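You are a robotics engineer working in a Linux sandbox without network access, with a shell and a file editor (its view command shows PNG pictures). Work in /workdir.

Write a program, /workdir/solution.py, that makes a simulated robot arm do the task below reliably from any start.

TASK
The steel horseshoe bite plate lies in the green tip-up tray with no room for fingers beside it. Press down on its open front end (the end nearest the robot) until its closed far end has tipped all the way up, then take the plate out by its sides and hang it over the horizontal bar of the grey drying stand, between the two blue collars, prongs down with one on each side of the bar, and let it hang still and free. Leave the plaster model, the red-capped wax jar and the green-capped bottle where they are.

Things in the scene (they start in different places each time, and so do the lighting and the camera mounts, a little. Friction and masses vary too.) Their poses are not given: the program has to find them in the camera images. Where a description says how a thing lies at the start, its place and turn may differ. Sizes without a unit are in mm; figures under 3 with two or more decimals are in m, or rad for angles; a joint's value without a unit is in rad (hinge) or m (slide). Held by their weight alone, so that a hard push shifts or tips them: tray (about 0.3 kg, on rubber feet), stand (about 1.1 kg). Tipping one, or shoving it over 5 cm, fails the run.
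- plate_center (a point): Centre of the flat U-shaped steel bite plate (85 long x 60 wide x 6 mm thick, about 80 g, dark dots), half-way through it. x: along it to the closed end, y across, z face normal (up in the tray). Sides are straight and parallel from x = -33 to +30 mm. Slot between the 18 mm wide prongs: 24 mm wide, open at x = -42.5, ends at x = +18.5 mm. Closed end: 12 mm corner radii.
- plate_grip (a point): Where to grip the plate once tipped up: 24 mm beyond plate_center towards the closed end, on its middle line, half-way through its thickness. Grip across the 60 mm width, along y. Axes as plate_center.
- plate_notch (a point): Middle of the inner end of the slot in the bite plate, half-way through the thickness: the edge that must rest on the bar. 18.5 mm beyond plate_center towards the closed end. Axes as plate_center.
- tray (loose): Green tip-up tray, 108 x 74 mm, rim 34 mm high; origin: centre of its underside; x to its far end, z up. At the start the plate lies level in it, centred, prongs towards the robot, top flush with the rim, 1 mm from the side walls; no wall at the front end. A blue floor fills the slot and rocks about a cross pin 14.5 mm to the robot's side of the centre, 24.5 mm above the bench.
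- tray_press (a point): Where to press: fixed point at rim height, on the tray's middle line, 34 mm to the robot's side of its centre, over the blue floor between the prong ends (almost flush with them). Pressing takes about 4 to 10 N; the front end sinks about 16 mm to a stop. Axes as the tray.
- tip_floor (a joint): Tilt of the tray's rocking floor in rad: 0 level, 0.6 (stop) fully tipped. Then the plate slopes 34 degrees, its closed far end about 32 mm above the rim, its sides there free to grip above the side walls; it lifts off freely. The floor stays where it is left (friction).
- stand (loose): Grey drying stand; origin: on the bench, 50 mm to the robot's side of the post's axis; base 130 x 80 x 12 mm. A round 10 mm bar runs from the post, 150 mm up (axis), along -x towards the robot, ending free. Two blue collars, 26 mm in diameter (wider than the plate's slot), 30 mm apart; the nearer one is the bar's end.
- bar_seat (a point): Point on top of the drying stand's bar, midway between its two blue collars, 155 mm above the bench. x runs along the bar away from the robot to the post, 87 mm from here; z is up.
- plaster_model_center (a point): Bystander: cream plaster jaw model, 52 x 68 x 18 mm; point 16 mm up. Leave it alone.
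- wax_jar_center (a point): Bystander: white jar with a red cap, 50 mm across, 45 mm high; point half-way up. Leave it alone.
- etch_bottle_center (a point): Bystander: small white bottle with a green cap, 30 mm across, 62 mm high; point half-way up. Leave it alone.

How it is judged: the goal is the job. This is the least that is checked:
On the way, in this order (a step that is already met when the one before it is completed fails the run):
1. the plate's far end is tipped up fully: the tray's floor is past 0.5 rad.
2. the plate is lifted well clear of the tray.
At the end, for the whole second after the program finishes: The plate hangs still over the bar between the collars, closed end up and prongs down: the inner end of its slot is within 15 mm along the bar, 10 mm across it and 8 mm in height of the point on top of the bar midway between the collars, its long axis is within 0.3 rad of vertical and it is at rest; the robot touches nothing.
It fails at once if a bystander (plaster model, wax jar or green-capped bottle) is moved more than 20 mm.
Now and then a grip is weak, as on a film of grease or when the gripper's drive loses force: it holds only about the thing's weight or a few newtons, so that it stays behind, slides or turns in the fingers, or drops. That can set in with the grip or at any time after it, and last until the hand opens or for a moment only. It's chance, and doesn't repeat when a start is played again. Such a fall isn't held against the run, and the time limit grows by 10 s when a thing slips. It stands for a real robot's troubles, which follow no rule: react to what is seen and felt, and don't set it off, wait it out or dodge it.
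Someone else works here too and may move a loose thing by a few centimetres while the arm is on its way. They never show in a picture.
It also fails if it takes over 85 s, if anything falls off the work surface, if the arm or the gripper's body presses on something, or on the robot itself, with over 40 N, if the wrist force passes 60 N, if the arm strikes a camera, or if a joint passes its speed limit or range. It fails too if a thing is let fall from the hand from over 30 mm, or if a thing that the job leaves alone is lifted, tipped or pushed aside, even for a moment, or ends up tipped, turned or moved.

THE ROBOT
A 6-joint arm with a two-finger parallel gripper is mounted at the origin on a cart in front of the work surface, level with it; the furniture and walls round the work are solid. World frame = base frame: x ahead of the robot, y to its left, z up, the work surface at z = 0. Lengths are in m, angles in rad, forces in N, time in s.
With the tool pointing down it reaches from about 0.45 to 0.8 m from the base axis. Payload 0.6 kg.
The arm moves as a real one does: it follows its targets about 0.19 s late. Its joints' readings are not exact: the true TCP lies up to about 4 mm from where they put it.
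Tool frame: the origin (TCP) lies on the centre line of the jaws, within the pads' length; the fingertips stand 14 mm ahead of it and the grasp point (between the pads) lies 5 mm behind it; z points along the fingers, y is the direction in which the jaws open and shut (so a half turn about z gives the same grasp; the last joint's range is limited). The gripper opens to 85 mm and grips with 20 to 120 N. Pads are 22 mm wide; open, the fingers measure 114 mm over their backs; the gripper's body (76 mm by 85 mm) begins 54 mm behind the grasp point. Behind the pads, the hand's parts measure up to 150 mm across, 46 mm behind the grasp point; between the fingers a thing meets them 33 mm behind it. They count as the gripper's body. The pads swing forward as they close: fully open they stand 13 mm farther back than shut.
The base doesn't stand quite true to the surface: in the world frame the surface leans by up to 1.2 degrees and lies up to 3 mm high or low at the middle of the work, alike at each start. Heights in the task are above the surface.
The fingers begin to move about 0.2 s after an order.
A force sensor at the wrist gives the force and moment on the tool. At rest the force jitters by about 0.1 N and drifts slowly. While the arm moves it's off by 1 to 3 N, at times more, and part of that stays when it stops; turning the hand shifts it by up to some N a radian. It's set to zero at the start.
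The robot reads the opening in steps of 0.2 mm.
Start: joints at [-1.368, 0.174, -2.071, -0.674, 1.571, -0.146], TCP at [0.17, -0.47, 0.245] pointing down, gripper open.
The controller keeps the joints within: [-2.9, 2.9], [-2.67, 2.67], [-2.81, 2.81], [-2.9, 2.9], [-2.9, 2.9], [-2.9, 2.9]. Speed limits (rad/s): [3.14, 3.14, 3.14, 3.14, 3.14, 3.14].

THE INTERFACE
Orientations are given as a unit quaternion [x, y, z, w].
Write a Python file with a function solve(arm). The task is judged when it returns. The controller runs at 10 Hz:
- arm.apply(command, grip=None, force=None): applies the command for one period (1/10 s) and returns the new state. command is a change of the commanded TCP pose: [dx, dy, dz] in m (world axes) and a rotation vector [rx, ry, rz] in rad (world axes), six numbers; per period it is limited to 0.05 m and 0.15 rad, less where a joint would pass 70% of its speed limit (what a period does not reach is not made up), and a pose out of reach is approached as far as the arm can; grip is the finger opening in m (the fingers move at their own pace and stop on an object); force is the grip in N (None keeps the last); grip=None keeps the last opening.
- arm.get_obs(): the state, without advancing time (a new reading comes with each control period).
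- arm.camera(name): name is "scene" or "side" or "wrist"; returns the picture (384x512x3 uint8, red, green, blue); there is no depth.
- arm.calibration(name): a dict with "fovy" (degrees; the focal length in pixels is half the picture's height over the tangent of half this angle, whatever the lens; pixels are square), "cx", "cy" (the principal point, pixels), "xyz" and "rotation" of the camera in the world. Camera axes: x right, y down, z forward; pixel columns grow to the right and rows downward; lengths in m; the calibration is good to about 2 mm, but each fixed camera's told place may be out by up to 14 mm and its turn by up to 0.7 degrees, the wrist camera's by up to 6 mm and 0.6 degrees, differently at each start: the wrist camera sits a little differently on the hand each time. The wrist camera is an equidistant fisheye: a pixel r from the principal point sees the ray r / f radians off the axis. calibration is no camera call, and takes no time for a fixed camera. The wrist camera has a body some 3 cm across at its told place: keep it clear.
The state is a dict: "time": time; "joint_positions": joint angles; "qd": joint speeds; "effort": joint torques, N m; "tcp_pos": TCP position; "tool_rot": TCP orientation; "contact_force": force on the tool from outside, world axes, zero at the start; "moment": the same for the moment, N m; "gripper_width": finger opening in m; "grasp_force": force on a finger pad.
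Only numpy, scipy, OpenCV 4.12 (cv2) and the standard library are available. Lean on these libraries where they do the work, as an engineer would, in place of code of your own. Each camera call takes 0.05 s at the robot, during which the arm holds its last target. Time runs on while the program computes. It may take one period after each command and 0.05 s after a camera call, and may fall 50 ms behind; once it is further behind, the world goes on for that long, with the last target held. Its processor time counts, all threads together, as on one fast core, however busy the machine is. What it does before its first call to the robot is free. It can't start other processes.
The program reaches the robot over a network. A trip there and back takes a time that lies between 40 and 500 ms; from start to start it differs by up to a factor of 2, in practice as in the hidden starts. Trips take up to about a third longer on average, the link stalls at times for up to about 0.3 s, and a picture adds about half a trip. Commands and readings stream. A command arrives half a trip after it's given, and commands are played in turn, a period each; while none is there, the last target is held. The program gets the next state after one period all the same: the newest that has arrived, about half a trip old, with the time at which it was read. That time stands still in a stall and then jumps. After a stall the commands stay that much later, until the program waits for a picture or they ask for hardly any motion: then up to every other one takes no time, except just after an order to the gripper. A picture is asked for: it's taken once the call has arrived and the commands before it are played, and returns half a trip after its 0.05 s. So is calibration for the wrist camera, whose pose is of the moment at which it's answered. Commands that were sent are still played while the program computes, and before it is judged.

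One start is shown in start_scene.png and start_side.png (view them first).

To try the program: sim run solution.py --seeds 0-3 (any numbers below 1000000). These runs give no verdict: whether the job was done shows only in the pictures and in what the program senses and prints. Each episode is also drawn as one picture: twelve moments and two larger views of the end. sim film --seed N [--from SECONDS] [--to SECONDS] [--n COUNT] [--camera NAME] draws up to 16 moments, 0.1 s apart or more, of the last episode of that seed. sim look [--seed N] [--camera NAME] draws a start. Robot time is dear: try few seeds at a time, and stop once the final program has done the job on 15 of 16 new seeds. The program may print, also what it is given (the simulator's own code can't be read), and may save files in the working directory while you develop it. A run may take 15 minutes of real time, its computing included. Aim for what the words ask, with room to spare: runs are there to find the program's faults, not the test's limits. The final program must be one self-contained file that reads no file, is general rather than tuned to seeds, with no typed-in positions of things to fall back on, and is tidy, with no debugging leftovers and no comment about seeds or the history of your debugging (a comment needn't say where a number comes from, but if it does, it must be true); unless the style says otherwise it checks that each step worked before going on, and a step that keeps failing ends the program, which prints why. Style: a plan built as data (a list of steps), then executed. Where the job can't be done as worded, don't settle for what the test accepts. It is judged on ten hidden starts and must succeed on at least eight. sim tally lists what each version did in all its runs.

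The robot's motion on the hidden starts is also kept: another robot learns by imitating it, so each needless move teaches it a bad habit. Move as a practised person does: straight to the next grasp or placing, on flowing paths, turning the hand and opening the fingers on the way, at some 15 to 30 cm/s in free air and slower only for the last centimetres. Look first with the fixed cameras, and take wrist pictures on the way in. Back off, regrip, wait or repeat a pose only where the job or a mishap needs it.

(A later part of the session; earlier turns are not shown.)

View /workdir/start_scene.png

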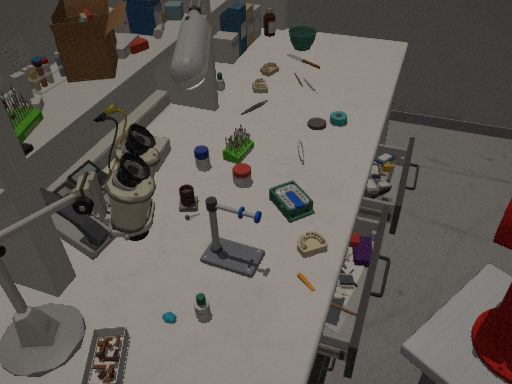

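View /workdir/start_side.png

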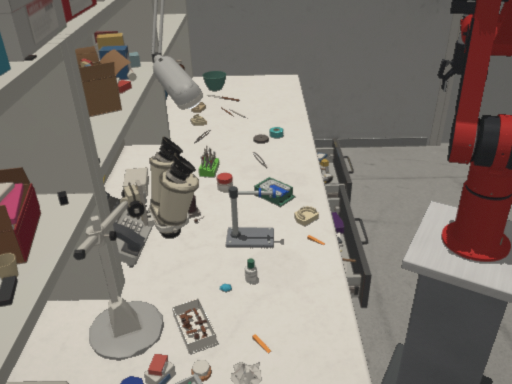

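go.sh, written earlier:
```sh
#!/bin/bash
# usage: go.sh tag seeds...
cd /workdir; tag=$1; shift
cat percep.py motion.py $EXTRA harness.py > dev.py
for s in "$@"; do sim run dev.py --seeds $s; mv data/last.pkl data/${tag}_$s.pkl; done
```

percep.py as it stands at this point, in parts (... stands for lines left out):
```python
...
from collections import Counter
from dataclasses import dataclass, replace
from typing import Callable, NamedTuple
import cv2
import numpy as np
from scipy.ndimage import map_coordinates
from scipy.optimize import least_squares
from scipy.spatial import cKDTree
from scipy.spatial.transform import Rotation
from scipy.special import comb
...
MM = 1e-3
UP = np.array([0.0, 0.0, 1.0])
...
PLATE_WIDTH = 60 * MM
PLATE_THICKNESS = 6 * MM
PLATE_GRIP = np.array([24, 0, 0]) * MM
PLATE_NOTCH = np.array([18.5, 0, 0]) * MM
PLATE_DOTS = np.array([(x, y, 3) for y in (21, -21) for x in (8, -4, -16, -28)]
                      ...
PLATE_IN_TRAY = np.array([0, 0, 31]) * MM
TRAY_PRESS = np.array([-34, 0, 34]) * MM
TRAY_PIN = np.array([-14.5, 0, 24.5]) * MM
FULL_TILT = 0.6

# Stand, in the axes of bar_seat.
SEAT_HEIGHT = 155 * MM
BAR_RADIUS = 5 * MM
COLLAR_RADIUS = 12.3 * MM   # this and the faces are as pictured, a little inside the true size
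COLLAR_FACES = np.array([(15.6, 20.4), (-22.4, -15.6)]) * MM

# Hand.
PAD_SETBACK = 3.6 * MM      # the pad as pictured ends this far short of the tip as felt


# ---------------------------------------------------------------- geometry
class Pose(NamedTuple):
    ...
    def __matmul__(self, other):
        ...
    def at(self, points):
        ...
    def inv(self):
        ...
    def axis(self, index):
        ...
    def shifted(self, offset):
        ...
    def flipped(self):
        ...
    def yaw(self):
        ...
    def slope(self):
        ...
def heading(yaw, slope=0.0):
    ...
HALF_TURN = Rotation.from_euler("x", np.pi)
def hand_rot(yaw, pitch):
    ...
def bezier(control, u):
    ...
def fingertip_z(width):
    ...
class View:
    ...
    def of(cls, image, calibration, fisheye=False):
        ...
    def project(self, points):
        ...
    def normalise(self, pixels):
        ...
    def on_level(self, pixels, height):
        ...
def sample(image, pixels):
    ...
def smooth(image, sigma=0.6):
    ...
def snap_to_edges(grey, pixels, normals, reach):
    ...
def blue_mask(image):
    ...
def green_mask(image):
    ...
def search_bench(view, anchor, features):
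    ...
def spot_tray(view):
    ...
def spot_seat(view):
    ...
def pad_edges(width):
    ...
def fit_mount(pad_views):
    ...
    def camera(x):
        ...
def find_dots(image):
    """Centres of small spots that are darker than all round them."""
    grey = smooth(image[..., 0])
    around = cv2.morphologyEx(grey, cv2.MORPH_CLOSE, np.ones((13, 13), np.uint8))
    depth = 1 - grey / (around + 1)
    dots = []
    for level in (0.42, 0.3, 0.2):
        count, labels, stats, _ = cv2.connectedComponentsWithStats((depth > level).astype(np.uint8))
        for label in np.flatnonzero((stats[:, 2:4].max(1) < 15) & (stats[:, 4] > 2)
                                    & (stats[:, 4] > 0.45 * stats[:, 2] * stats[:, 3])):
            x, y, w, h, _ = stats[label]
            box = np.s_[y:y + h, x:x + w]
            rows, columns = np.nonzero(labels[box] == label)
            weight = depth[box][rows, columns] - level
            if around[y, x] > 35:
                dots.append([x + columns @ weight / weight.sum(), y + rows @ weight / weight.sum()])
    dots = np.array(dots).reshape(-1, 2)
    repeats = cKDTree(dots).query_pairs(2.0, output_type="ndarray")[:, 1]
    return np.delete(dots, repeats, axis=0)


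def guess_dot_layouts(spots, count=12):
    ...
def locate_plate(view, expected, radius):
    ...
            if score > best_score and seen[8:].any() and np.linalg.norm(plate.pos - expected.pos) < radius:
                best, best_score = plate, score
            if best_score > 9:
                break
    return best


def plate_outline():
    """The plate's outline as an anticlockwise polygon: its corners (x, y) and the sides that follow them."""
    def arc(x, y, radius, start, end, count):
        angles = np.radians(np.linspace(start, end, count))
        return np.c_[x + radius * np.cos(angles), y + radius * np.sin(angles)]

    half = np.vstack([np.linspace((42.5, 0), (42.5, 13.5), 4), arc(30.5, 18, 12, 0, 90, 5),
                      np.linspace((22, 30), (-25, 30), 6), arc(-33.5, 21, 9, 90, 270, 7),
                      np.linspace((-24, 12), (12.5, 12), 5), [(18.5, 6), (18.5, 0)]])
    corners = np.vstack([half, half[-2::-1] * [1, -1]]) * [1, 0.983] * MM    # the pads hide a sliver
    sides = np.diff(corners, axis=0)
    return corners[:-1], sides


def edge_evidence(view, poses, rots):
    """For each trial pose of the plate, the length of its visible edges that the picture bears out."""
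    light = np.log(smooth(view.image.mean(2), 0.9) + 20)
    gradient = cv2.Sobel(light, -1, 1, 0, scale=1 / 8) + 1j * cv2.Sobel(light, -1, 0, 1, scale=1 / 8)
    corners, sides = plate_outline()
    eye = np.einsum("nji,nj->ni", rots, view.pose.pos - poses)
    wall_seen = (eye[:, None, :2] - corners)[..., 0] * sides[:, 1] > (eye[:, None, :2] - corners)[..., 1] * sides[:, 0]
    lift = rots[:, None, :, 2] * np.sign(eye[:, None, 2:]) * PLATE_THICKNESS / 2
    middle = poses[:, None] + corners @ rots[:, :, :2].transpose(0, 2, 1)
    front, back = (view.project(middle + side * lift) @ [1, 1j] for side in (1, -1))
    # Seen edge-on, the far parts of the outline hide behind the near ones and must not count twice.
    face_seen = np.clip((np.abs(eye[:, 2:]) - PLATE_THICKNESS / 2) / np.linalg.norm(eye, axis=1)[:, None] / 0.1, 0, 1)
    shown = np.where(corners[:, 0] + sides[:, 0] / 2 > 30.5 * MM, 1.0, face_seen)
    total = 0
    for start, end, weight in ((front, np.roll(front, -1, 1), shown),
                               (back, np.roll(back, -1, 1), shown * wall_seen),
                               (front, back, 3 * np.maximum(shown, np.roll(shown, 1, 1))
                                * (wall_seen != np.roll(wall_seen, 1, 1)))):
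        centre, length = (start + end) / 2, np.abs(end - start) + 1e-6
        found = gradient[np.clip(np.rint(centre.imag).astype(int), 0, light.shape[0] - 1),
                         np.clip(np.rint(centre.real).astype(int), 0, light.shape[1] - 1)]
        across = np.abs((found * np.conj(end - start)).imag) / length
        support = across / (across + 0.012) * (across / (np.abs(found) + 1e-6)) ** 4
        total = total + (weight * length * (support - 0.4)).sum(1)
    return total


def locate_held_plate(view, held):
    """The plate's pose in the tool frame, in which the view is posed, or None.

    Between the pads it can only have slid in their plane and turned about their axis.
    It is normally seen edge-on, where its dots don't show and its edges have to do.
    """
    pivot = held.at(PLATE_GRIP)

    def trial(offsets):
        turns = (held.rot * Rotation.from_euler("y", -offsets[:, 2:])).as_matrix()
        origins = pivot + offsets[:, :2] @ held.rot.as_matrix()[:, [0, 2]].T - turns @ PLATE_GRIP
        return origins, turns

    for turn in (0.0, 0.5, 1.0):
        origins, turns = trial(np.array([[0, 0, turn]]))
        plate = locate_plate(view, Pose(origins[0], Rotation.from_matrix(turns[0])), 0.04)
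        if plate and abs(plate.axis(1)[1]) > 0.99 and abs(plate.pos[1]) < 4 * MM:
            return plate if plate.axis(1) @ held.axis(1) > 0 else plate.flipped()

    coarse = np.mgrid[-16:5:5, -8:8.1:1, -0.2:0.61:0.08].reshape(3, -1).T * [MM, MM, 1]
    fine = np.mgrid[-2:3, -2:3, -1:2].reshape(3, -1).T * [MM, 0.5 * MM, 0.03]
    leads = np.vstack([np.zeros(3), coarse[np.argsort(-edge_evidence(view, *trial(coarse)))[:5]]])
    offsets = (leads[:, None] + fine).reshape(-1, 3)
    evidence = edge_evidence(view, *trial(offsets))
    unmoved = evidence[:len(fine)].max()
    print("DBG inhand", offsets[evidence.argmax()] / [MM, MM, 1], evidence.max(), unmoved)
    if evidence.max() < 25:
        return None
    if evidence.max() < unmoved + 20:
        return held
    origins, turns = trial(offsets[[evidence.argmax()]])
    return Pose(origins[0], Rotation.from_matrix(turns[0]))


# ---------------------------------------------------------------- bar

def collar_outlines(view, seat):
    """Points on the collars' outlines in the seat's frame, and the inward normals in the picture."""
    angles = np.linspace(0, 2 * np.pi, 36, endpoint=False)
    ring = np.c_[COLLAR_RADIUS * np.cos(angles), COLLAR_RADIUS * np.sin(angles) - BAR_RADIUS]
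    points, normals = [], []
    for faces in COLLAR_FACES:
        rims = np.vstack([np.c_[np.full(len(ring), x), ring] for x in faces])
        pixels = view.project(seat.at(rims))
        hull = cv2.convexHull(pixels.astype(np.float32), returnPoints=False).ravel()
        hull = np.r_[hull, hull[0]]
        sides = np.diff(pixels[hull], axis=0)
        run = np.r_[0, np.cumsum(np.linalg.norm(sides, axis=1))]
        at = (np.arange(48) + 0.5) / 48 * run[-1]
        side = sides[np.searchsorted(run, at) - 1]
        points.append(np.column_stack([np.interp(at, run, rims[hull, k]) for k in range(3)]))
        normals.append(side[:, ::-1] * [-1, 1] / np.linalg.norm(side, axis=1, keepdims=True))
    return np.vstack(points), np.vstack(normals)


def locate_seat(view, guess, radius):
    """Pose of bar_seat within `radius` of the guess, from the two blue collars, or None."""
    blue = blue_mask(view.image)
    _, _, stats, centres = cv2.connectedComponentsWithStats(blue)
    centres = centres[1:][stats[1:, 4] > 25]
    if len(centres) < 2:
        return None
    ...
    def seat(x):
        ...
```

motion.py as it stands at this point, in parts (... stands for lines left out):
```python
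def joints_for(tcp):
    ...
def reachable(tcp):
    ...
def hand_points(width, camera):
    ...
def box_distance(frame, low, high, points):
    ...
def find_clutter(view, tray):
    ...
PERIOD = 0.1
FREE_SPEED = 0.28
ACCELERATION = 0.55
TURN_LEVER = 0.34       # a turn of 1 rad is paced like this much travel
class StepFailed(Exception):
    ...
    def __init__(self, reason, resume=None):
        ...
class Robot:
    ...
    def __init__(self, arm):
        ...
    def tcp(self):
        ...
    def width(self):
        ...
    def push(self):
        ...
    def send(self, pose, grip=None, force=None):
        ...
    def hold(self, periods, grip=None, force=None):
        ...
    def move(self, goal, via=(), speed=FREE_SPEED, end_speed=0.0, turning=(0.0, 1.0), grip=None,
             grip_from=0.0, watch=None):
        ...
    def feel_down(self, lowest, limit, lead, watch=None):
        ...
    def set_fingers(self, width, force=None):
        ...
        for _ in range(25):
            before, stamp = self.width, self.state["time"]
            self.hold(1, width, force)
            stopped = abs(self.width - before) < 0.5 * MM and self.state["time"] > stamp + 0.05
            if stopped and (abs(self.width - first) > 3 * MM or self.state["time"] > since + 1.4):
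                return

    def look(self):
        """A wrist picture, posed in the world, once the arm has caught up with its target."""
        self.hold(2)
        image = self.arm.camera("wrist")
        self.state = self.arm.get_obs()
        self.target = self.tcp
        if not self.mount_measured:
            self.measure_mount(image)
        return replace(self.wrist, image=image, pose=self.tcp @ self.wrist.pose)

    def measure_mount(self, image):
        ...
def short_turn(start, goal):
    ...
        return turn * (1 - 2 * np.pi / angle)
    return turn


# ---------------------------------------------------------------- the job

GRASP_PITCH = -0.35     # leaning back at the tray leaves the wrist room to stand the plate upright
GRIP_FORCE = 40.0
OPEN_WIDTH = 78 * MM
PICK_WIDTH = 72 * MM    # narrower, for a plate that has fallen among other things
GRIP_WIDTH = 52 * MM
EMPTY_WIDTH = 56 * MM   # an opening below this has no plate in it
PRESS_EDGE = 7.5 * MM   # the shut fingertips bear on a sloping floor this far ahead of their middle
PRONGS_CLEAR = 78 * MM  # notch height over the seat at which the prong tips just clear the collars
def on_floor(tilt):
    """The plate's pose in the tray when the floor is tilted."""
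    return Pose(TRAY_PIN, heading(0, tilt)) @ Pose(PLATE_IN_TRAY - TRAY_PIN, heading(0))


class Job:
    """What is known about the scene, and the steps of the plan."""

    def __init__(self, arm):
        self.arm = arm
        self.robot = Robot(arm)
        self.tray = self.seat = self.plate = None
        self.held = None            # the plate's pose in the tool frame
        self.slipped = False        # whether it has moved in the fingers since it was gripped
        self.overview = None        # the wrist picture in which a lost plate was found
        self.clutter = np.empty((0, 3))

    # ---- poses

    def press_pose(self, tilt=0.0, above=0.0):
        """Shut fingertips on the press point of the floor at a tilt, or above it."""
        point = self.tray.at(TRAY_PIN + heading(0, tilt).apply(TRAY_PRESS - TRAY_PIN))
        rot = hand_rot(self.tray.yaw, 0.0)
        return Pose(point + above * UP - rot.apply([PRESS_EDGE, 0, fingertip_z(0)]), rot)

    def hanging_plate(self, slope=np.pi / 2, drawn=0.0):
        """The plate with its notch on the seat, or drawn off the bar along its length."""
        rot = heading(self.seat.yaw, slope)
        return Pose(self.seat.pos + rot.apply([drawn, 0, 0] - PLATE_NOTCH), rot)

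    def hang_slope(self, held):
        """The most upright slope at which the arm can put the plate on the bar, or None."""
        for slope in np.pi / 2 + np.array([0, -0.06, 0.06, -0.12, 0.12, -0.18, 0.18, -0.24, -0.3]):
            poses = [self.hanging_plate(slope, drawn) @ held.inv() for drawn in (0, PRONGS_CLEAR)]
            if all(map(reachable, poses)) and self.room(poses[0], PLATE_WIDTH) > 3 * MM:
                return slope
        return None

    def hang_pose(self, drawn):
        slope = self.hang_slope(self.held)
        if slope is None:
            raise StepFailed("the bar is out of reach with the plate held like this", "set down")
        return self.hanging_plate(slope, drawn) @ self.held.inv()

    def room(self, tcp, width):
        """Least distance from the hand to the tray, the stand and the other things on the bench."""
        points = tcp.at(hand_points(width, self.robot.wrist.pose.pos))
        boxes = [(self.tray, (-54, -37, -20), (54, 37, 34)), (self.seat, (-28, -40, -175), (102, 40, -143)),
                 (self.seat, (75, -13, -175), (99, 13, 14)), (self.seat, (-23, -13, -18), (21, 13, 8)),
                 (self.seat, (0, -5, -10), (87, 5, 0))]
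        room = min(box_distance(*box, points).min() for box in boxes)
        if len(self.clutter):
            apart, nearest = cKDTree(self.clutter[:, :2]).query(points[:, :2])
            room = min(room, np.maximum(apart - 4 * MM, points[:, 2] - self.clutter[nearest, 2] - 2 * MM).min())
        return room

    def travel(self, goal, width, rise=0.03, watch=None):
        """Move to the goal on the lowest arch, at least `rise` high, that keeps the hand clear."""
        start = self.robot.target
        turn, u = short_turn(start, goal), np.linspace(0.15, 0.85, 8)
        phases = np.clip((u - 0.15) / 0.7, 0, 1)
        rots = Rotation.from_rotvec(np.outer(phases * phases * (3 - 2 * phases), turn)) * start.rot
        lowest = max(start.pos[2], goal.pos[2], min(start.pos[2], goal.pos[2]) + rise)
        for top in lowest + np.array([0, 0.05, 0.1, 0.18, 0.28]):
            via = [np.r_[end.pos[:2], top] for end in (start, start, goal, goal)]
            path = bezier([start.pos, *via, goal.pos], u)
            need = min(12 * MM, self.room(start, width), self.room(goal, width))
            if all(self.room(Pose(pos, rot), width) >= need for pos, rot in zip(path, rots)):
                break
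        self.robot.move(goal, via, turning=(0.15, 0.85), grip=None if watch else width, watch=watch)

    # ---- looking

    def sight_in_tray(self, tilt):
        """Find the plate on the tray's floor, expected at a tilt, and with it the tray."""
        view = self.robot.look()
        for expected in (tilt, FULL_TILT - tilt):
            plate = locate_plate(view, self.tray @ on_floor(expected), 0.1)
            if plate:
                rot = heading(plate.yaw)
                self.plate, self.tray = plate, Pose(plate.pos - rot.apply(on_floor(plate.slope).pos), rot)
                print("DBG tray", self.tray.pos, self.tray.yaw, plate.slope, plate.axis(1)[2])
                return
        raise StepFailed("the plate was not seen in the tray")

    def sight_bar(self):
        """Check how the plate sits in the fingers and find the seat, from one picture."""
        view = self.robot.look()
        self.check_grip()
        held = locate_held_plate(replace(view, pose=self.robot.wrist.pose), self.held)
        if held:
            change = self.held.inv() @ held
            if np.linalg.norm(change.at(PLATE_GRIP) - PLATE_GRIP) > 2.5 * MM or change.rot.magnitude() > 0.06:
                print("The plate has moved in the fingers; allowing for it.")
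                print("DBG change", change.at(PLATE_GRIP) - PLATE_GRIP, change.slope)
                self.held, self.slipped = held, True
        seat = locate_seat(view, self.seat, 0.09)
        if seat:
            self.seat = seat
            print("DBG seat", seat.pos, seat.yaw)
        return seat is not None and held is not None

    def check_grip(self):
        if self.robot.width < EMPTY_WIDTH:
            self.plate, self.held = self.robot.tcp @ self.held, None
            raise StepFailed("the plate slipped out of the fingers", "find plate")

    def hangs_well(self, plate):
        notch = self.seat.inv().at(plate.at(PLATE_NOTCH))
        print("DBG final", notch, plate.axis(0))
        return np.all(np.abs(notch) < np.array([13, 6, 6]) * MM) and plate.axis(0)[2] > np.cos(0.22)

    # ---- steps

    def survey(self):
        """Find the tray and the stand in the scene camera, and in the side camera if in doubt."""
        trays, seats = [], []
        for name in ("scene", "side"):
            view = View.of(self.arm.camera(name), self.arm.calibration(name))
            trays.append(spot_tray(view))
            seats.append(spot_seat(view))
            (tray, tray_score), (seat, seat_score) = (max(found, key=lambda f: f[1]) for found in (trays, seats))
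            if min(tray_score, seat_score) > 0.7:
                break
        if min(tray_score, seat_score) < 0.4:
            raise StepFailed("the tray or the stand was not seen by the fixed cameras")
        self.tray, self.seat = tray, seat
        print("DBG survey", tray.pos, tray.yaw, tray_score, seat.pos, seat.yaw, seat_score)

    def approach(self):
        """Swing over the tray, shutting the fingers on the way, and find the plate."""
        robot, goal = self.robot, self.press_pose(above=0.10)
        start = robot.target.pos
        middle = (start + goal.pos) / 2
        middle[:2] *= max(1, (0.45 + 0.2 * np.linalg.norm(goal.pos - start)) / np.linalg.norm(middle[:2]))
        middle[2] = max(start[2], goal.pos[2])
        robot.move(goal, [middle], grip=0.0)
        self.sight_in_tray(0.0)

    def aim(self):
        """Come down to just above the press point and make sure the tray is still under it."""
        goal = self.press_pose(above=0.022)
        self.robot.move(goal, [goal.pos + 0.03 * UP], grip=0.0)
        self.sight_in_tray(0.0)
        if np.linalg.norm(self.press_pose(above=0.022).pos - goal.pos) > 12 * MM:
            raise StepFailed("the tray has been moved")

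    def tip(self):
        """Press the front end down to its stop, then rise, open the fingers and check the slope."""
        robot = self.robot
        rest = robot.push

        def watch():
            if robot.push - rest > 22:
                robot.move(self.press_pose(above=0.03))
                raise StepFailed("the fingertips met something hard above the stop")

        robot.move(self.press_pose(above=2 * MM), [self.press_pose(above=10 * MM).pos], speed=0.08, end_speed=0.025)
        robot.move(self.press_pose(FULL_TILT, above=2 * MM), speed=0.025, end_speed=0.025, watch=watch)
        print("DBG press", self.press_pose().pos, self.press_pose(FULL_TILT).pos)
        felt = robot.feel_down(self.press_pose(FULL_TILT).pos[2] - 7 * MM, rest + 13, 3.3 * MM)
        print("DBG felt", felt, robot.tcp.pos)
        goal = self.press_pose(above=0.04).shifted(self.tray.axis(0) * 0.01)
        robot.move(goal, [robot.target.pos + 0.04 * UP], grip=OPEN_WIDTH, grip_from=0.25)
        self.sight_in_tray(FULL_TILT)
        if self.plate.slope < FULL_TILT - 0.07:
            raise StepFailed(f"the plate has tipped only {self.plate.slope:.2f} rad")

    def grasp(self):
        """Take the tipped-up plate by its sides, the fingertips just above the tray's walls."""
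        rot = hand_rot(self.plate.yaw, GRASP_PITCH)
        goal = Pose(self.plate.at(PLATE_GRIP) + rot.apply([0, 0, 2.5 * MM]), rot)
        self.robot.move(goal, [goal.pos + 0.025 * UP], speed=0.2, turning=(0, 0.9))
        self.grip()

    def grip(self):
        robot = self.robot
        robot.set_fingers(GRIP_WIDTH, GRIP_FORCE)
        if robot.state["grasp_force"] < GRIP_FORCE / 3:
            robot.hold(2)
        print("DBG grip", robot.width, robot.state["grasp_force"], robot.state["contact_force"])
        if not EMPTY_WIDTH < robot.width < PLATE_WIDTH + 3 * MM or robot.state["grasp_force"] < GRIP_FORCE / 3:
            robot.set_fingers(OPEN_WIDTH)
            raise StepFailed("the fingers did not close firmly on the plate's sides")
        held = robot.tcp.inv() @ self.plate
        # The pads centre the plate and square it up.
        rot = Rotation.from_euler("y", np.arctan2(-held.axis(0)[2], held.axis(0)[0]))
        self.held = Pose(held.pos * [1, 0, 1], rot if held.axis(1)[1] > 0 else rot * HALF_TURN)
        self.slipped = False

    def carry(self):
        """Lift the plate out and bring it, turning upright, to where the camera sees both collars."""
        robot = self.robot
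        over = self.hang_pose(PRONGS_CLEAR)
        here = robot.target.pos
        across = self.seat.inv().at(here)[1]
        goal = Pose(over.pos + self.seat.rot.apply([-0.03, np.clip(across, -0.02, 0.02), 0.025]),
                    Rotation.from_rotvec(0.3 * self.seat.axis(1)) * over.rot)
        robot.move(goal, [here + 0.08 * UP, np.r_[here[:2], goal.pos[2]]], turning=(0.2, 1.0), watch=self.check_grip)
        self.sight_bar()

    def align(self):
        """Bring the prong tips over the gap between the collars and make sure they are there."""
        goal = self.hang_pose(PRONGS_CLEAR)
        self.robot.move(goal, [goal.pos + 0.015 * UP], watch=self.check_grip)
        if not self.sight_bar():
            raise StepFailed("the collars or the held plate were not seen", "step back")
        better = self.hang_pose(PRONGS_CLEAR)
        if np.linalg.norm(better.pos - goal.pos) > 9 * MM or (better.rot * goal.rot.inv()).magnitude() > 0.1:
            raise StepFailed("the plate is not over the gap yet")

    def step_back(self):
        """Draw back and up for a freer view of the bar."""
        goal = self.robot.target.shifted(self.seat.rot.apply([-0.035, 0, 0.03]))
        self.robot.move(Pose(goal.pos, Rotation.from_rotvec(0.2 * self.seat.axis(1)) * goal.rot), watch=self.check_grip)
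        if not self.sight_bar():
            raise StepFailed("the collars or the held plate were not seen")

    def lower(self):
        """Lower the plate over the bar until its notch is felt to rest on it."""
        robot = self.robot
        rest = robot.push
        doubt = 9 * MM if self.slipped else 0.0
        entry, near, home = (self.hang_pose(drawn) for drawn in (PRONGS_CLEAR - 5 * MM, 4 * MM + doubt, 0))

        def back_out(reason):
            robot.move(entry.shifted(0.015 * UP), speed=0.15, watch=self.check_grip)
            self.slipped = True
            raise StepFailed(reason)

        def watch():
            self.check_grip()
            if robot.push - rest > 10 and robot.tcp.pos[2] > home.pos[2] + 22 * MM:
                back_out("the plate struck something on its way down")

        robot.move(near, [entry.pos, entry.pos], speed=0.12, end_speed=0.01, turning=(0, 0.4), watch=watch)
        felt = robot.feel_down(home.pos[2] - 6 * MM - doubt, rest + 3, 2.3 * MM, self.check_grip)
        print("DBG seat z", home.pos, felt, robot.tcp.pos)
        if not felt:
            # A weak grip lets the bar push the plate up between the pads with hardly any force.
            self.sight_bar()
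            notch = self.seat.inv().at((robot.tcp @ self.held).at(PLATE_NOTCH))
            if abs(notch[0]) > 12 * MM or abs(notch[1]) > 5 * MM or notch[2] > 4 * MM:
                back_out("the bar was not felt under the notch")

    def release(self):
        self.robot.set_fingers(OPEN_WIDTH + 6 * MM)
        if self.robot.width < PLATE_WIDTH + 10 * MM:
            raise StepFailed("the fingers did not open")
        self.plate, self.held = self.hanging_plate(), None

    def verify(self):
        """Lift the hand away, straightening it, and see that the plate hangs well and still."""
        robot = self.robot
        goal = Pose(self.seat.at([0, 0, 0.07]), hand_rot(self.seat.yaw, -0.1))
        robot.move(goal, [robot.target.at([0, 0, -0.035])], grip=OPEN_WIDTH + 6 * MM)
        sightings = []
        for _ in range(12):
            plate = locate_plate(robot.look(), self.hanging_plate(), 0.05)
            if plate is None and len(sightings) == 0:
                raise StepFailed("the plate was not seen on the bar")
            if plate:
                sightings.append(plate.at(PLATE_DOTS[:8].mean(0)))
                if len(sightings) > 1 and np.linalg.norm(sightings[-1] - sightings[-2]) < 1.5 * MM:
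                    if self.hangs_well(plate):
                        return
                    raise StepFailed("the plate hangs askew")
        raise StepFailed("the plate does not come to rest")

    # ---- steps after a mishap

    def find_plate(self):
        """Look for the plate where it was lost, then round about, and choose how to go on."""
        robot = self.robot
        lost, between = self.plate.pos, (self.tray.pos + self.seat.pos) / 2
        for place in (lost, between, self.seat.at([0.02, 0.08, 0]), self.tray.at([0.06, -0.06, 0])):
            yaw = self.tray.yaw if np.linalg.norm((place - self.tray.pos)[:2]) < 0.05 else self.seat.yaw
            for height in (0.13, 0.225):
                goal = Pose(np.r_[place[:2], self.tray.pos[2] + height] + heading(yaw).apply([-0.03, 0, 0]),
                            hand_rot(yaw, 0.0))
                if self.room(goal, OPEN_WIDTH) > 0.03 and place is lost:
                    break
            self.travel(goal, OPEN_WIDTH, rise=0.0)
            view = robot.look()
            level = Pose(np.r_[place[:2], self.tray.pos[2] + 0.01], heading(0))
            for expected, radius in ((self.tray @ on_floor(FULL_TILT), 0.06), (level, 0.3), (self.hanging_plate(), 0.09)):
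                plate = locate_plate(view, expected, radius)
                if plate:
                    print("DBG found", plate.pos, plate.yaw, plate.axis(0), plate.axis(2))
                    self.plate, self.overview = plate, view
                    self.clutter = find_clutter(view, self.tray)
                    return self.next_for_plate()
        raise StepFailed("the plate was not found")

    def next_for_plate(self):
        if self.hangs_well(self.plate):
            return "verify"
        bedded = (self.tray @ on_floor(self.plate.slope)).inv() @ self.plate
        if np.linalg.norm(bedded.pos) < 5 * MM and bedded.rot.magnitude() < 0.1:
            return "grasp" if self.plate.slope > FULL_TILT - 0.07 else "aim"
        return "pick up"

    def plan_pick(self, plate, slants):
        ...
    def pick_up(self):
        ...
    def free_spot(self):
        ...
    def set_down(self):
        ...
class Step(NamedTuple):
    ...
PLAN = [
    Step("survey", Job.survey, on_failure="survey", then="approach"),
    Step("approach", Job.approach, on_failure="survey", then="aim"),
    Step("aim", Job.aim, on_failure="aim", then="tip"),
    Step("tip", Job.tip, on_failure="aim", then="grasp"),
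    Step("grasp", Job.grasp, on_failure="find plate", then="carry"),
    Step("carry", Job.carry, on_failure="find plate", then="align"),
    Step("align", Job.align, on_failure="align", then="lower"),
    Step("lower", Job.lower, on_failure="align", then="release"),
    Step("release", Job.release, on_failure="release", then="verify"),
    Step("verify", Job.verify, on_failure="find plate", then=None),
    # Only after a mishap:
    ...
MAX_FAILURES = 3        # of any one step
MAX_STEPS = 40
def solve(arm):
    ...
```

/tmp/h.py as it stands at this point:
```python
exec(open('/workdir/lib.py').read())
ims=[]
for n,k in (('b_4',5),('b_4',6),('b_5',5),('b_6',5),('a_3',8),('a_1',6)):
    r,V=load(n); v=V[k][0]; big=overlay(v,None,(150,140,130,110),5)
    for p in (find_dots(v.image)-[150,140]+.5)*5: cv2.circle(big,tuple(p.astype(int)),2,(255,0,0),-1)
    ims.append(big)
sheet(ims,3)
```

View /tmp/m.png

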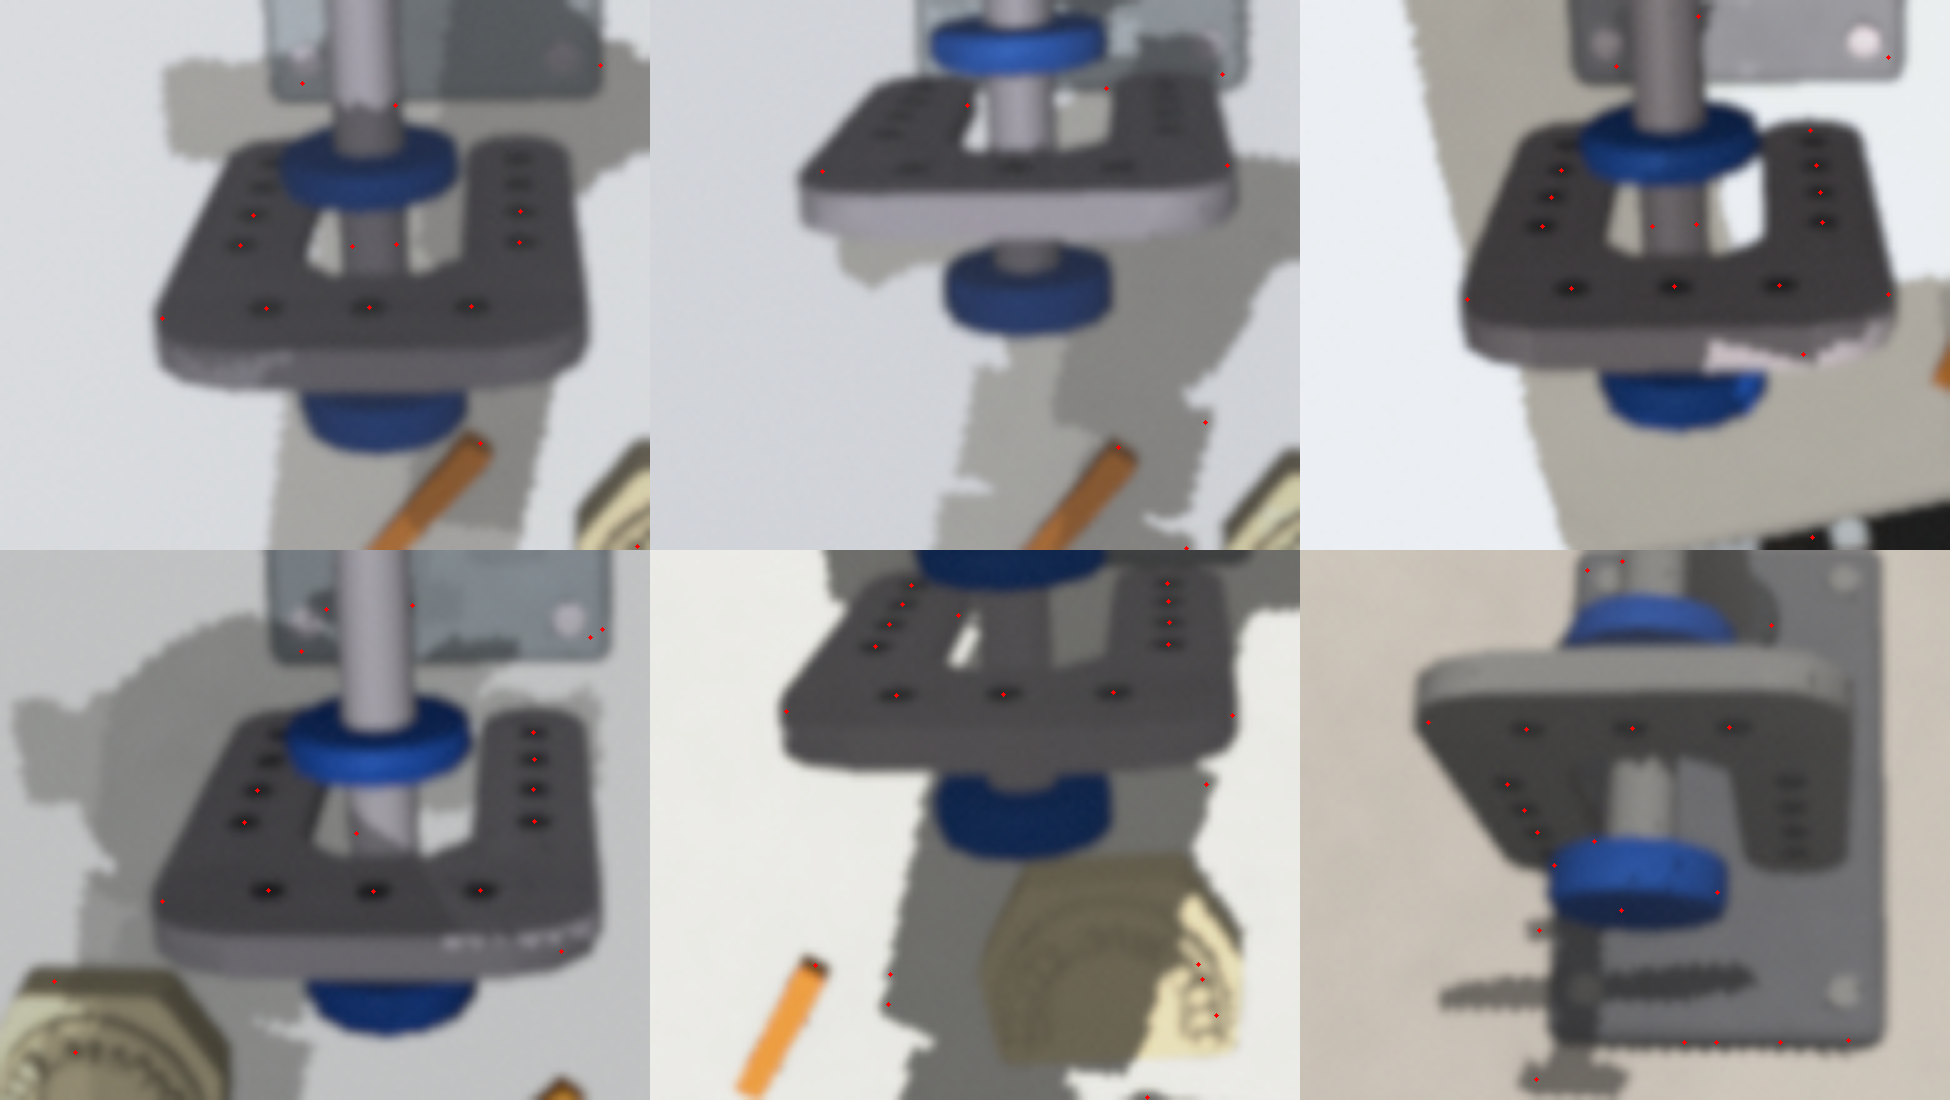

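```bash
cd /workdir; python3 - <<'E'
s=open('percep.py').read()
s=s.replace("for level in (0.42, 0.3, 0.2):","for level in (0.42, 0.3, 0.2, 0.13):")
a=s.index("def plate_outline"); b=s.index("# ---------------------------------------------------------------- bar\n")
s=s[:a]+'''def plate_outline():
    """The plate's outline as an anticlockwise polygon: its corners (x, y) and the sides that follow them."""
    def arc(x, y, radius, start, end, count):
        angles = np.radians(np.linspace(start, end, count))
        return np.c_[x + radius * np.cos(angles), y + radius * np.sin(angles)]

    edge = 29.5     # the pads hide a sliver of each side
    half = np.vstack([np.linspace((42.5, 0), (42.5, 13), 4), arc(30.5, edge - 12, 12, 0, 90, 5),
                      np.linspace((22, edge), (-25, edge), 6), arc(-33.5, edge - 9, 9, 90, 270, 7),
                      np.linspace((-24, 12), (12.5, 12), 5), [(18.5, 6), (18.5, 0)]])
    corners = np.vstack([half, half[-2::-1] * [1, -1]]) * MM
    return corners[:-1], np.diff(corners, axis=0)


def edge_evidence(view, gradient, origins, turns):
    """For each trial pose of the plate, how much of its visible edges the picture bears out, in pixels.

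    Pixels and gradients are handled as complex numbers.
    """
    corners, sides = plate_outline()
    eye = np.einsum("nji,nj->ni", turns, view.pose.pos - origins)
    to_eye = eye[:, None, :2] - corners
    wall_seen = to_eye[..., 0] * sides[:, 1] > to_eye[..., 1] * sides[:, 0]
    lift = turns[:, None, :, 2] * np.sign(eye[:, None, 2:]) * PLATE_THICKNESS / 2
    middle = origins[:, None] + corners @ turns[:, :, :2].transpose(0, 2, 1)
    front, back = (view.project(middle + side * lift) @ [1, 1j] for side in (1, -1))
    # Seen edge-on, the prongs hide behind the closed end and must not count a second time.
    grazing = (np.abs(eye[:, 2:]) - PLATE_THICKNESS / 2) / np.linalg.norm(eye, axis=1, keepdims=True)
    shown = np.where(corners[:, 0] + sides[:, 0] / 2 > 30.5 * MM, 1.0, np.clip(grazing / 0.1, 0, 1))
    wall_ends = np.maximum(shown, np.roll(shown, 1, 1)) * (wall_seen != np.roll(wall_seen, 1, 1))
    total = 0
    for start, end, weight in ((front, np.roll(front, -1, 1), shown),
                               (back, np.roll(back, -1, 1), shown * wall_seen), (front, back, 3 * wall_ends)):
        centre, length = (start + end) / 2, np.abs(end - start) + 1e-6
        found = gradient[np.clip(np.rint(centre.imag).astype(int), 0, gradient.shape[0] - 1),
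                         np.clip(np.rint(centre.real).astype(int), 0, gradient.shape[1] - 1)]
        across = np.abs((found * np.conj(end - start)).imag) / length
        support = across / (across + 0.012) * (across / (np.abs(found) + 1e-6)) ** 4
        total = total + (weight * length * (support - 0.4)).sum(1)
    return total


def grid(x=0, y=0, z=0, pitch=0, roll=0):
    """All combinations of shifts (mm) along the plate's axes and turns about its y and z axes."""
    return np.stack(np.meshgrid(x, y, z, 0, pitch, roll), -1).reshape(-1, 6) * [MM, MM, MM, 1, 1, 1]


def match_edges(view, expected, coarse, fine):
    """Search round the expected pose of the plate: the best pose, its evidence and the expected pose's."""
    light = np.log(smooth(view.image.mean(2), 0.9) + 20)
    gradient = cv2.Sobel(light, -1, 1, 0, scale=1 / 8) + 1j * cv2.Sobel(light, -1, 0, 1, scale=1 / 8)

    def trials(offsets):
        turns = (expected.rot * Rotation.from_rotvec(offsets[:, 3:])).as_matrix()
        return expected.at(PLATE_GRIP + offsets[:, :3]) - turns @ PLATE_GRIP, turns

    leads = coarse[np.argsort(-edge_evidence(view, gradient, *trials(coarse)))[:4]]
    origins, turns = trials((np.vstack([np.zeros(6), leads])[:, None] + fine).reshape(-1, 6))
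    evidence = edge_evidence(view, gradient, origins, turns)
    best = evidence.argmax()
    return Pose(origins[best], Rotation.from_matrix(turns[best])), evidence[best], evidence[:len(fine)].max()


def locate_held_plate(view, held):
    """The plate's pose in the tool frame, in which the view is posed, or None.

    Between the pads it can only have slid in their plane and turned about their axis.
    It is normally seen edge-on, where its dots don't show and its edges have to do.
    """
    for turn in (0.0, 0.5, 1.0):
        plate = locate_plate(view, held @ Pose(PLATE_GRIP, heading(0, turn)) @ Pose(-PLATE_GRIP, heading(0)), 0.04)
        if plate and abs(plate.axis(1)[1]) > 0.99 and abs(plate.pos[1]) < 4 * MM:
            return squared(plate if plate.axis(1) @ held.axis(1) > 0 else plate.flipped())
    plate, evidence, unmoved = match_edges(
        view, held, grid(x=range(-15, 6, 5), z=range(-8, 9), pitch=np.arange(-0.56, 0.2, 0.08)),
        grid(x=range(-2, 3), z=np.arange(-1, 1.1, 0.5), pitch=(-0.03, 0, 0.03)))
    print("DBG inhand", (held.inv() @ plate).at(PLATE_GRIP) - PLATE_GRIP, (held.inv() @ plate).slope, evidence, unmoved)
    if evidence < 20:
        return None
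    return plate if evidence > unmoved + 20 else held


def squared(held):
    """A pose of the plate in the tool frame, centred and squared up as the pads leave it."""
    rot = Rotation.from_euler("y", np.arctan2(-held.axis(0)[2], held.axis(0)[0]))
    return Pose(held.pos * [1, 0, 1], rot if held.axis(1)[1] > 0 else rot * HALF_TURN)


def locate_hanging_plate(view, ideal):
    """The pose of a plate that hangs between the collars, or None."""
    plate, evidence, _ = match_edges(
        view, ideal, grid(y=range(-8, 9, 2), z=range(-12, 13, 2), roll=np.arange(-0.4, 0.41, 0.1)),
        grid(x=(-2, 0, 2), y=(-0.7, 0, 0.7), z=(-1, 0, 1), pitch=(-0.06, 0, 0.06), roll=(-0.035, 0, 0.035)))
    print("DBG hanging", evidence)
    return plate if evidence > 70 else None


'''+s[b:]
open('percep.py','w').write(s)
s=open('motion.py').read()
s=s.replace("""        held = robot.tcp.inv() @ self.plate
        # The pads centre the plate and square it up.
        rot = Rotation.from_euler("y", np.arctan2(-held.axis(0)[2], held.axis(0)[0]))
        self.held = Pose(held.pos * [1, 0, 1], rot if held.axis(1)[1] > 0 else rot * HALF_TURN)
        self.slipped = False
""","""        self.held, self.slipped = squared(robot.tcp.inv() @ self.plate), False
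""")
open('motion.py','w').write(s)
E
cat > /tmp/h.py <<'E'
exec(open('/workdir/lib.py').read())
ims=[]
for n,ks,se in (('b_4',(5,6,7,8),(.496,.2611,.1554,.561)),('b_5',(5,6),(.437,.2781,.1584,.2926)),('b_6',(5,6),(.4932,.3058,.1552,.67)),('a_3',(5,8),(.548,.1824,.153,.46)),('a_1',(6,3),(.451,.268,.156,.489))):
  r,V=load(n); rot=heading(se[3],np.pi/2); ideal=Pose(se[:3]-rot.apply(PLATE_NOTCH),rot)
  for k in ks:
    v=V[k][0]; t=time.process_time(); p=locate_hanging_plate(v,ideal); t=time.process_time()-t; d=locate_plate(v,ideal,.05)
    print(n,k,round(t,3),[q and (ideal.inv().at(q.at(PLATE_NOTCH))*1000,ideal.rot.inv().apply(q.axis(0))) for q in (p,d)])
    ims.append(overlay(v,p,(150,140,130,110),3))
sheet(ims,4)
E
OMP_NUM_THREADS=1 python3 /tmp/h.py
```

View /tmp/m.png

```text
DBG hanging 177.62931319633705
b_4 5 0.072 [(array([16.5, -0. , -1. ]), array([ 1., -0., -0.])), (array([18.29, -0.02, -1.78]), array([ 1.  , -0.02, -0.02]))]
DBG hanging 146.67769022551028
b_4 6 0.075 [(array([18.51, -0.51, -0.67]), array([ 1.  , -0.03, -0.06])), None]
DBG hanging 145.42413531440067
b_4 7 0.072 [(array([18.5 , -3.11,  0.  ]), array([ 1.  , -0.03,  0.  ])), None]
DBG hanging 130.07618445478215
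b_4 8 0.08 [(array([18.51,  2.  , -0.67]), array([ 1.  , -0.  , -0.06])), None]
DBG hanging 166.27197028050932
b_5 5 0.081 [(array([20.51, -0.51, -2.67]), array([ 1.  , -0.03, -0.06])), (array([16.96, -0.12, -1.34]), array([ 1.  , -0.05, -0.01]))]
DBG hanging 172.88895165375484
b_5 6 0.081 [(array([20.51, -1.11, -1.67]), array([ 1.  , -0.03, -0.06])), (array([15.21, -0.29, -0.08]), array([ 1.  , -0.05, -0.01]))]
DBG hanging 201.2446882248408
b_6 5 0.077 [(array([18.5, -0.7, -2. ]), array([ 1., -0., -0.])), (array([18.71, -0.04, -1.43]), array([ 1.  ,  0.  , -0.02]))]
DBG hanging 192.62667417661206
b_6 6 0.081 [(array([18.51, -0.7 , -0.67]), array([ 1.  ,  0.  , -0.06])), (array([17.46, -0.05, -0.31]), array([ 1.  , -0.  , -0.02]))]
DBG hanging 175.51899086371614
a_3 5 0.073 [(array([18.5,  0. ,  0. ]), array([ 1., -0.,  0.])), (array([18.39,  0.22,  0.53]), array([ 1.  , -0.01, -0.03]))]
DBG hanging 113.43586258018689
a_3 8 0.066 [(array([20.51, -0.51, -0.67]), array([ 1.  , -0.03, -0.06])), (array([19.41,  0.11, -0.71]), array([ 1.  , -0.01, -0.03]))]
DBG hanging 162.30451260322076
a_1 6 0.075 [(array([20.5 , -1.81,  0.  ]), array([ 1.  , -0.03,  0.  ])), (array([17.18, -0.19, -1.18]), array([ 1.  ,  0.  , -0.01]))]
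DBG hanging -21.208877692811523
a_1 3 0.074 [None, None]
```

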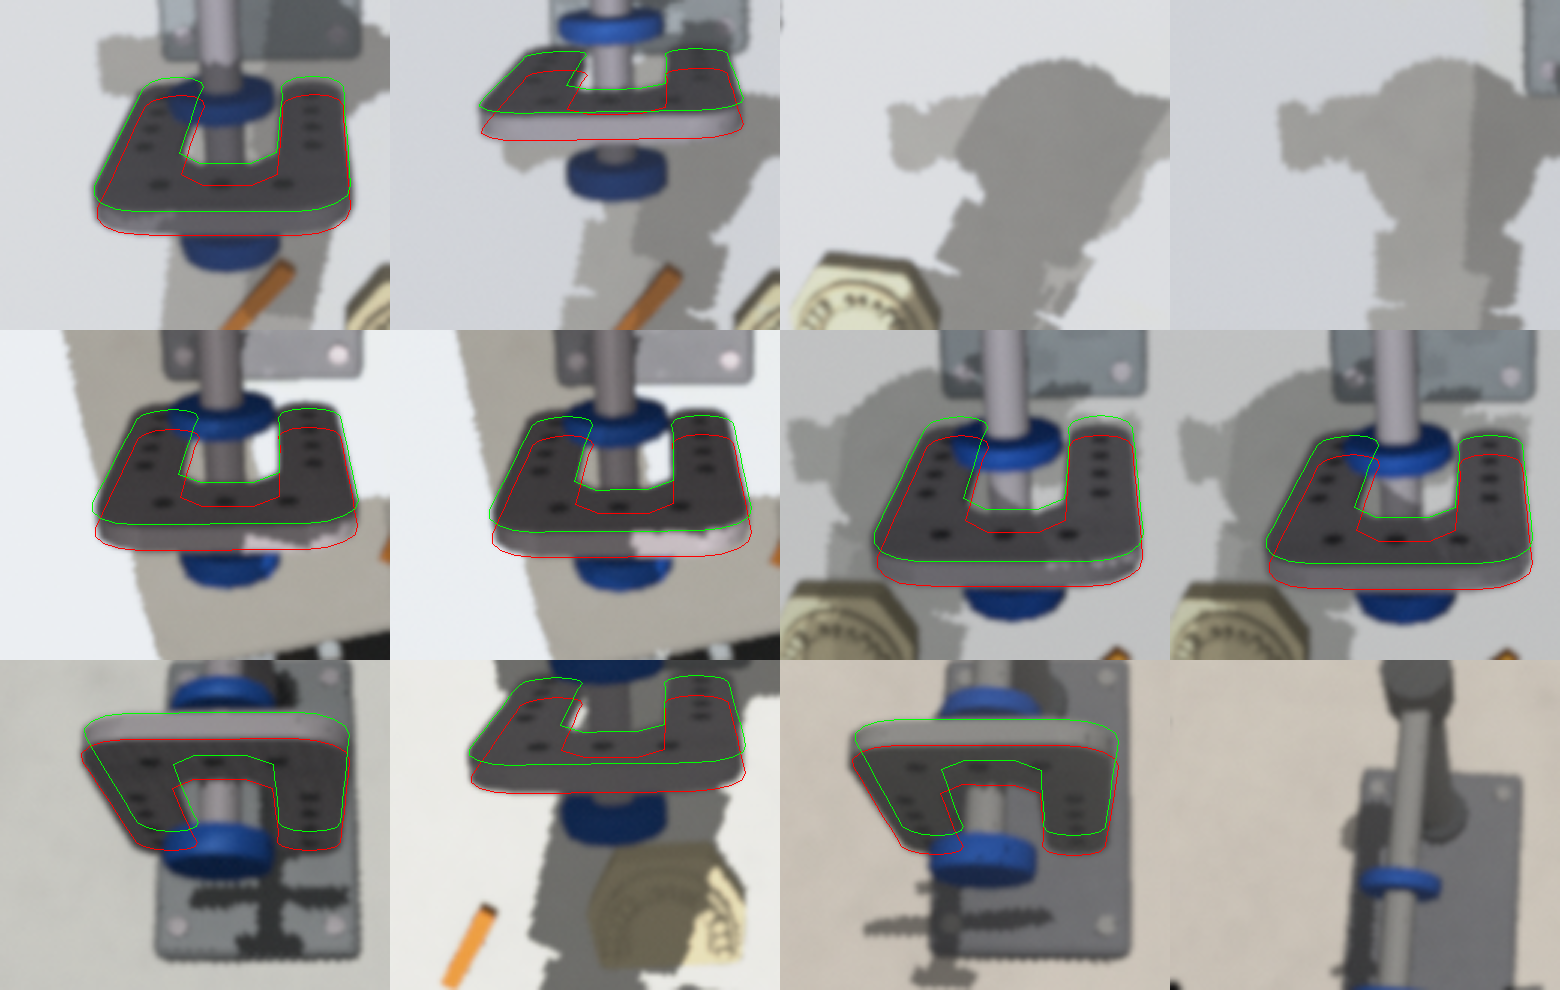

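```bash
cd /workdir; python3 - <<'E'
s=open('percep.py').read()
s=s.replace("12.3 * MM","12.4 * MM").replace("(15.6, 20.4), (-22.4, -15.6)","(15.7, 20.5), (-22.6, -15.7)").replace("if evidence > 70 else None","""if evidence > 60 else None


def has_swung(view, plate):
    \"\"\"Whether the plate has turned from the pose it had in an earlier picture.\"\"\"
    swings, settling = (-0.14, -0.07, 0, 0.07, 0.14), (-1.5, -0.75, 0, 0.75, 1.5)
    _, evidence, unmoved = match_edges(view, plate, grid(pitch=swings, roll=swings), grid(y=settling, z=settling))
    print("DBG swung", evidence, unmoved)
    return evidence > unmoved + 20""")
open('percep.py','w').write(s)
s=open('motion.py').read()
s=s.replace("GRIP_FORCE = 40.0","GRIP_FORCE = 22.0")
a=s.index("    def release"); b=s.index("    # ---- steps after a mishap")
s=s[:a]+'''    def release(self):
        """Let go and draw the hand back and up."""
        robot = self.robot
        robot.set_fingers(OPEN_WIDTH)
        if robot.width < PLATE_WIDTH + 10 * MM:
            raise StepFailed("the fingers did not open")
        self.plate, self.held = self.hanging_plate(), None
        back = robot.target.at([0, 0, -0.07]) - robot.target.pos
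        robot.move(robot.target.shifted(np.r_[np.clip(0.035 / (np.hypot(*back[:2]) + 1e-9), 0, 1) * back[:2], 0.06]))

    def verify(self):
        """See that the plate hangs well and still."""
        view = self.robot.look()
        for _ in range(10):
            plate = locate_hanging_plate(view, self.hanging_plate())
            view = self.robot.look(settle=0)
            if plate is None:
                raise StepFailed("the plate was not seen on the bar")
            if not has_swung(view, plate):
                if not self.hangs_well(plate):
                    raise StepFailed("the plate hangs askew")
                return
        raise StepFailed("the plate does not come to rest", "verify")

'''+s[b:]
s=s.replace("def look(self):","def look(self, settle=2):").replace("        self.hold(2)\n        image","        self.hold(settle)\n        image")
a=s.index("            level = Pose(np.r_[place"); b=s.index("    def next_for_plate")
s=s[:a]+'''            level = Pose(np.r_[place[:2], self.tray.pos[2] + 0.01], heading(0))
            plate = (locate_plate(view, self.tray @ on_floor(FULL_TILT), 0.06) or locate_plate(view, level, 0.3)
                     or locate_plate(view, self.hanging_plate(), 0.09) or locate_hanging_plate(view, self.hanging_plate()))
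            if plate:
                print("DBG found", plate.pos, plate.yaw, plate.axis(0), plate.axis(2))
                self.plate, self.overview = plate, view
                self.clutter = find_clutter(view, self.tray)
                return self.next_for_plate()
        raise StepFailed("the plate was not found")

'''+s[b:]
s=s.replace("""            self.plate, self.held = self.robot.tcp @ self.held, None
""","""            self.plate, self.held = self.robot.tcp @ self.held, None
            self.robot.send(Pose(self.robot.target.pos + 0.012 * UP, self.robot.target.rot), OPEN_WIDTH)
""").replace("Pose(self.robot.target.pos + 0.012 * UP, self.robot.target.rot)","self.robot.target.shifted(0.012 * UP)")
open('motion.py','w').write(s)
E
cat > drop.sh <<'E'
#!/bin/bash
# drop.sh seed periods_after_grip_order width nperiods
cat > /workdir/x2.py <<X

_h = {'n': None}
def HOOK(rec, c, grip):
    if _h['n'] is None and grip is not None and abs(grip - GRIP_WIDTH) < 1e-6: _h['n'] = 0
    if _h['n'] is not None:
        _h['n'] += 1
        if $2 <= _h['n'] < $2 + $4: grip = $3
        if _h['n'] == $2 + $4 and grip is None: grip = GRIP_WIDTH
    return c, grip
X
EXTRA=x2.py /workdir/go.sh d$2 $1 | grep -v -E "DBG (survey|mount|press|felt)"
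E
chmod +x drop.sh; ./drop.sh 7 9 0.063 2;  ./drop.sh 8 22 0.063 2
```

```text
seed 7: ran (24.64 s, 0.25 s of it while the program computed)
  peaks (forces smoothed over 0.04 s; joint_speed as a share of its limit): {'wrist_N': 23.56, 'joint_speed': 0.39}
  printed:
    DBG > survey 0.0
    DBG > approach 0.0
    DBG tray [ 0.5775  0.0441 -0.001 ] -0.3556705658208048 -0.0282284770467967 -0.03634979333361696
    DBG > aim 4.2
    DBG tray [ 0.5778  0.0432 -0.0016] -0.35567274212912775 -0.02986196947432653 -0.018306937881001323
    DBG > tip 5.5
    DBG tray [ 0.5783  0.0433 -0.0013] -0.3617589692017387 0.5819993466179282 -0.010133776289743934
    DBG > grasp 8.6
    DBG grip 0.05921 26.846839115023613 [-1.3184  0.3529  2.7635]
    DBG > carry 10.4
    'carry' failed: the plate slipped out of the fingers; going on from 'find plate'.
    DBG > find plate 11.3
    DBG found [0.5726 0.0453 0.0357] -0.36214614813072116 [ 0.7829 -0.2884  0.5513] [-0.5115  0.2061  0.8342]
    DBG final [ 0.0244 -0.2386 -0.1091] [ 0.7829 -0.2884  0.5513]
    DBG > grasp 12.8
    DBG grip 0.059365 27.158247157931328 [-1.2246  0.2097  2.4651]
    DBG > carry 14.7
    DBG inhand [0.004  0.     0.0005] 3.4211388289180104e-49 140.62617446616335 138.38068026383147
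    DBG seat [0.4872 0.2479 0.1538] 0.3269619980703558
    DBG > align 17.6
    DBG inhand [0.003  0.     0.0005] 3.4211388289180104e-49 140.8746106455111 139.32843623958092
    DBG seat [0.4882 0.2472 0.1537] 0.3179589422578012
    DBG > lower 19.2
    DBG seat z [0.4901 0.2478 0.1563] True [0.4898 0.2477 0.1566]
    DBG > release 21.2
    DBG > verify 22.6
    DBG hanging 148.16818363831447
    DBG swung 146.38296875199777 146.38296875199777
    DBG final [-0.002  -0.0007  0.002 ] [ 0. -0.  1.]
    The plate hangs still on the bar.
seed 7 drawn, picture: /workdir/pics/film_18_7.png
1 run
seed 8: ran (44.68 s, 0.22 s of it while the program computed)
  peaks (forces smoothed over 0.04 s; joint_speed as a share of its limit): {'wrist_N': 34.67, 'joint_speed': 0.41}; upsets: ['stand was moved 16 mm at 16.7 s']
  printed:
    DBG > survey 0.0
    DBG > approach 0.0
    DBG tray [ 0.5814  0.0407 -0.001 ] 0.24428629423567771 -0.012853754581868448 -0.0010753531937307873
    DBG > aim 4.7
    DBG tray [ 0.5811  0.0403 -0.0016] 0.24820801798193137 -0.034151274865670926 0.0017181735763619004
    DBG > tip 6.0
    DBG tray [ 0.5822  0.0403 -0.001 ] 0.2508594784339195 0.578510202952315 -0.002992442448093935
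    DBG > grasp 9.5
    DBG grip 0.05921 26.990387588739395 [0.5084 0.8535 0.559 ]
    DBG > carry 11.3
    'carry' failed: the plate slipped out of the fingers; going on from 'find plate'.
    DBG > find plate 13.5
    DBG found [ 0.6507  0.148  -0.0002] 0.9707455343819069 [ 0.564   0.8251 -0.0325] [0.0288 0.0197 0.9994]
    DBG final [ 0.0494 -0.0824 -0.1558] [ 0.564   0.8251 -0.0325]
    DBG > pick up 15.1
    DBG pick [0.6385 0.13   0.0076] [ 0.022  -0.      0.0071] False
    DBG pick [0.6388 0.1301 0.0066] [0.022  0.     0.0071] False
    DBG grip 0.05921 27.849961533938767 [-2.8535 -0.1247  7.1717]
    DBG > set down 20.1
    DBG spot [ 0.5951 -0.1088  0.002 ] -0.18086677135459814
    DBG > find plate 25.0
    DBG found [ 0.5945 -0.1092  0.0017] -0.17783188999853042 [ 0.9841 -0.177  -0.0157] [0.017  0.0057 0.9998]
    DBG final [-0.094  -0.3229 -0.1536] [ 0.9841 -0.177  -0.0157]
    DBG > pick up 27.0
    DBG pick [ 0.619  -0.1135  0.0137] [-0.0131 -0.      0.0243] True
    DBG pick [ 0.6197 -0.113   0.013 ] [-0.0131  0.      0.0243] True
    DBG grip 0.058745 23.703126882537617 [ 1.2534  0.4579 -0.0929]
    DBG > carry 31.6
    DBG > align 35.2
    'align' failed: the collars or the held plate were not seen; going on from 'step back'.
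    DBG > step back 36.7
    DBG seat [0.572  0.2474 0.1522] 0.2930082130967758
    DBG > align 38.0
    DBG seat [0.5741 0.2485 0.1502] 0.30958812165032257
    DBG > lower 39.4
    DBG seat z [0.5636 0.2452 0.157 ] True [0.564  0.2454 0.1596]
    DBG > release 41.2
    DBG > verify 42.6
    DBG hanging 174.6457852447108
    DBG swung 165.73377583342003 165.73377583342003
    DBG final [-0.001  -0.0007  0.002 ] [ 0. -0.  1.]
    The plate hangs still on the bar.
seed 8 drawn, picture: /workdir/pics/film_19_8.png
1 run
```

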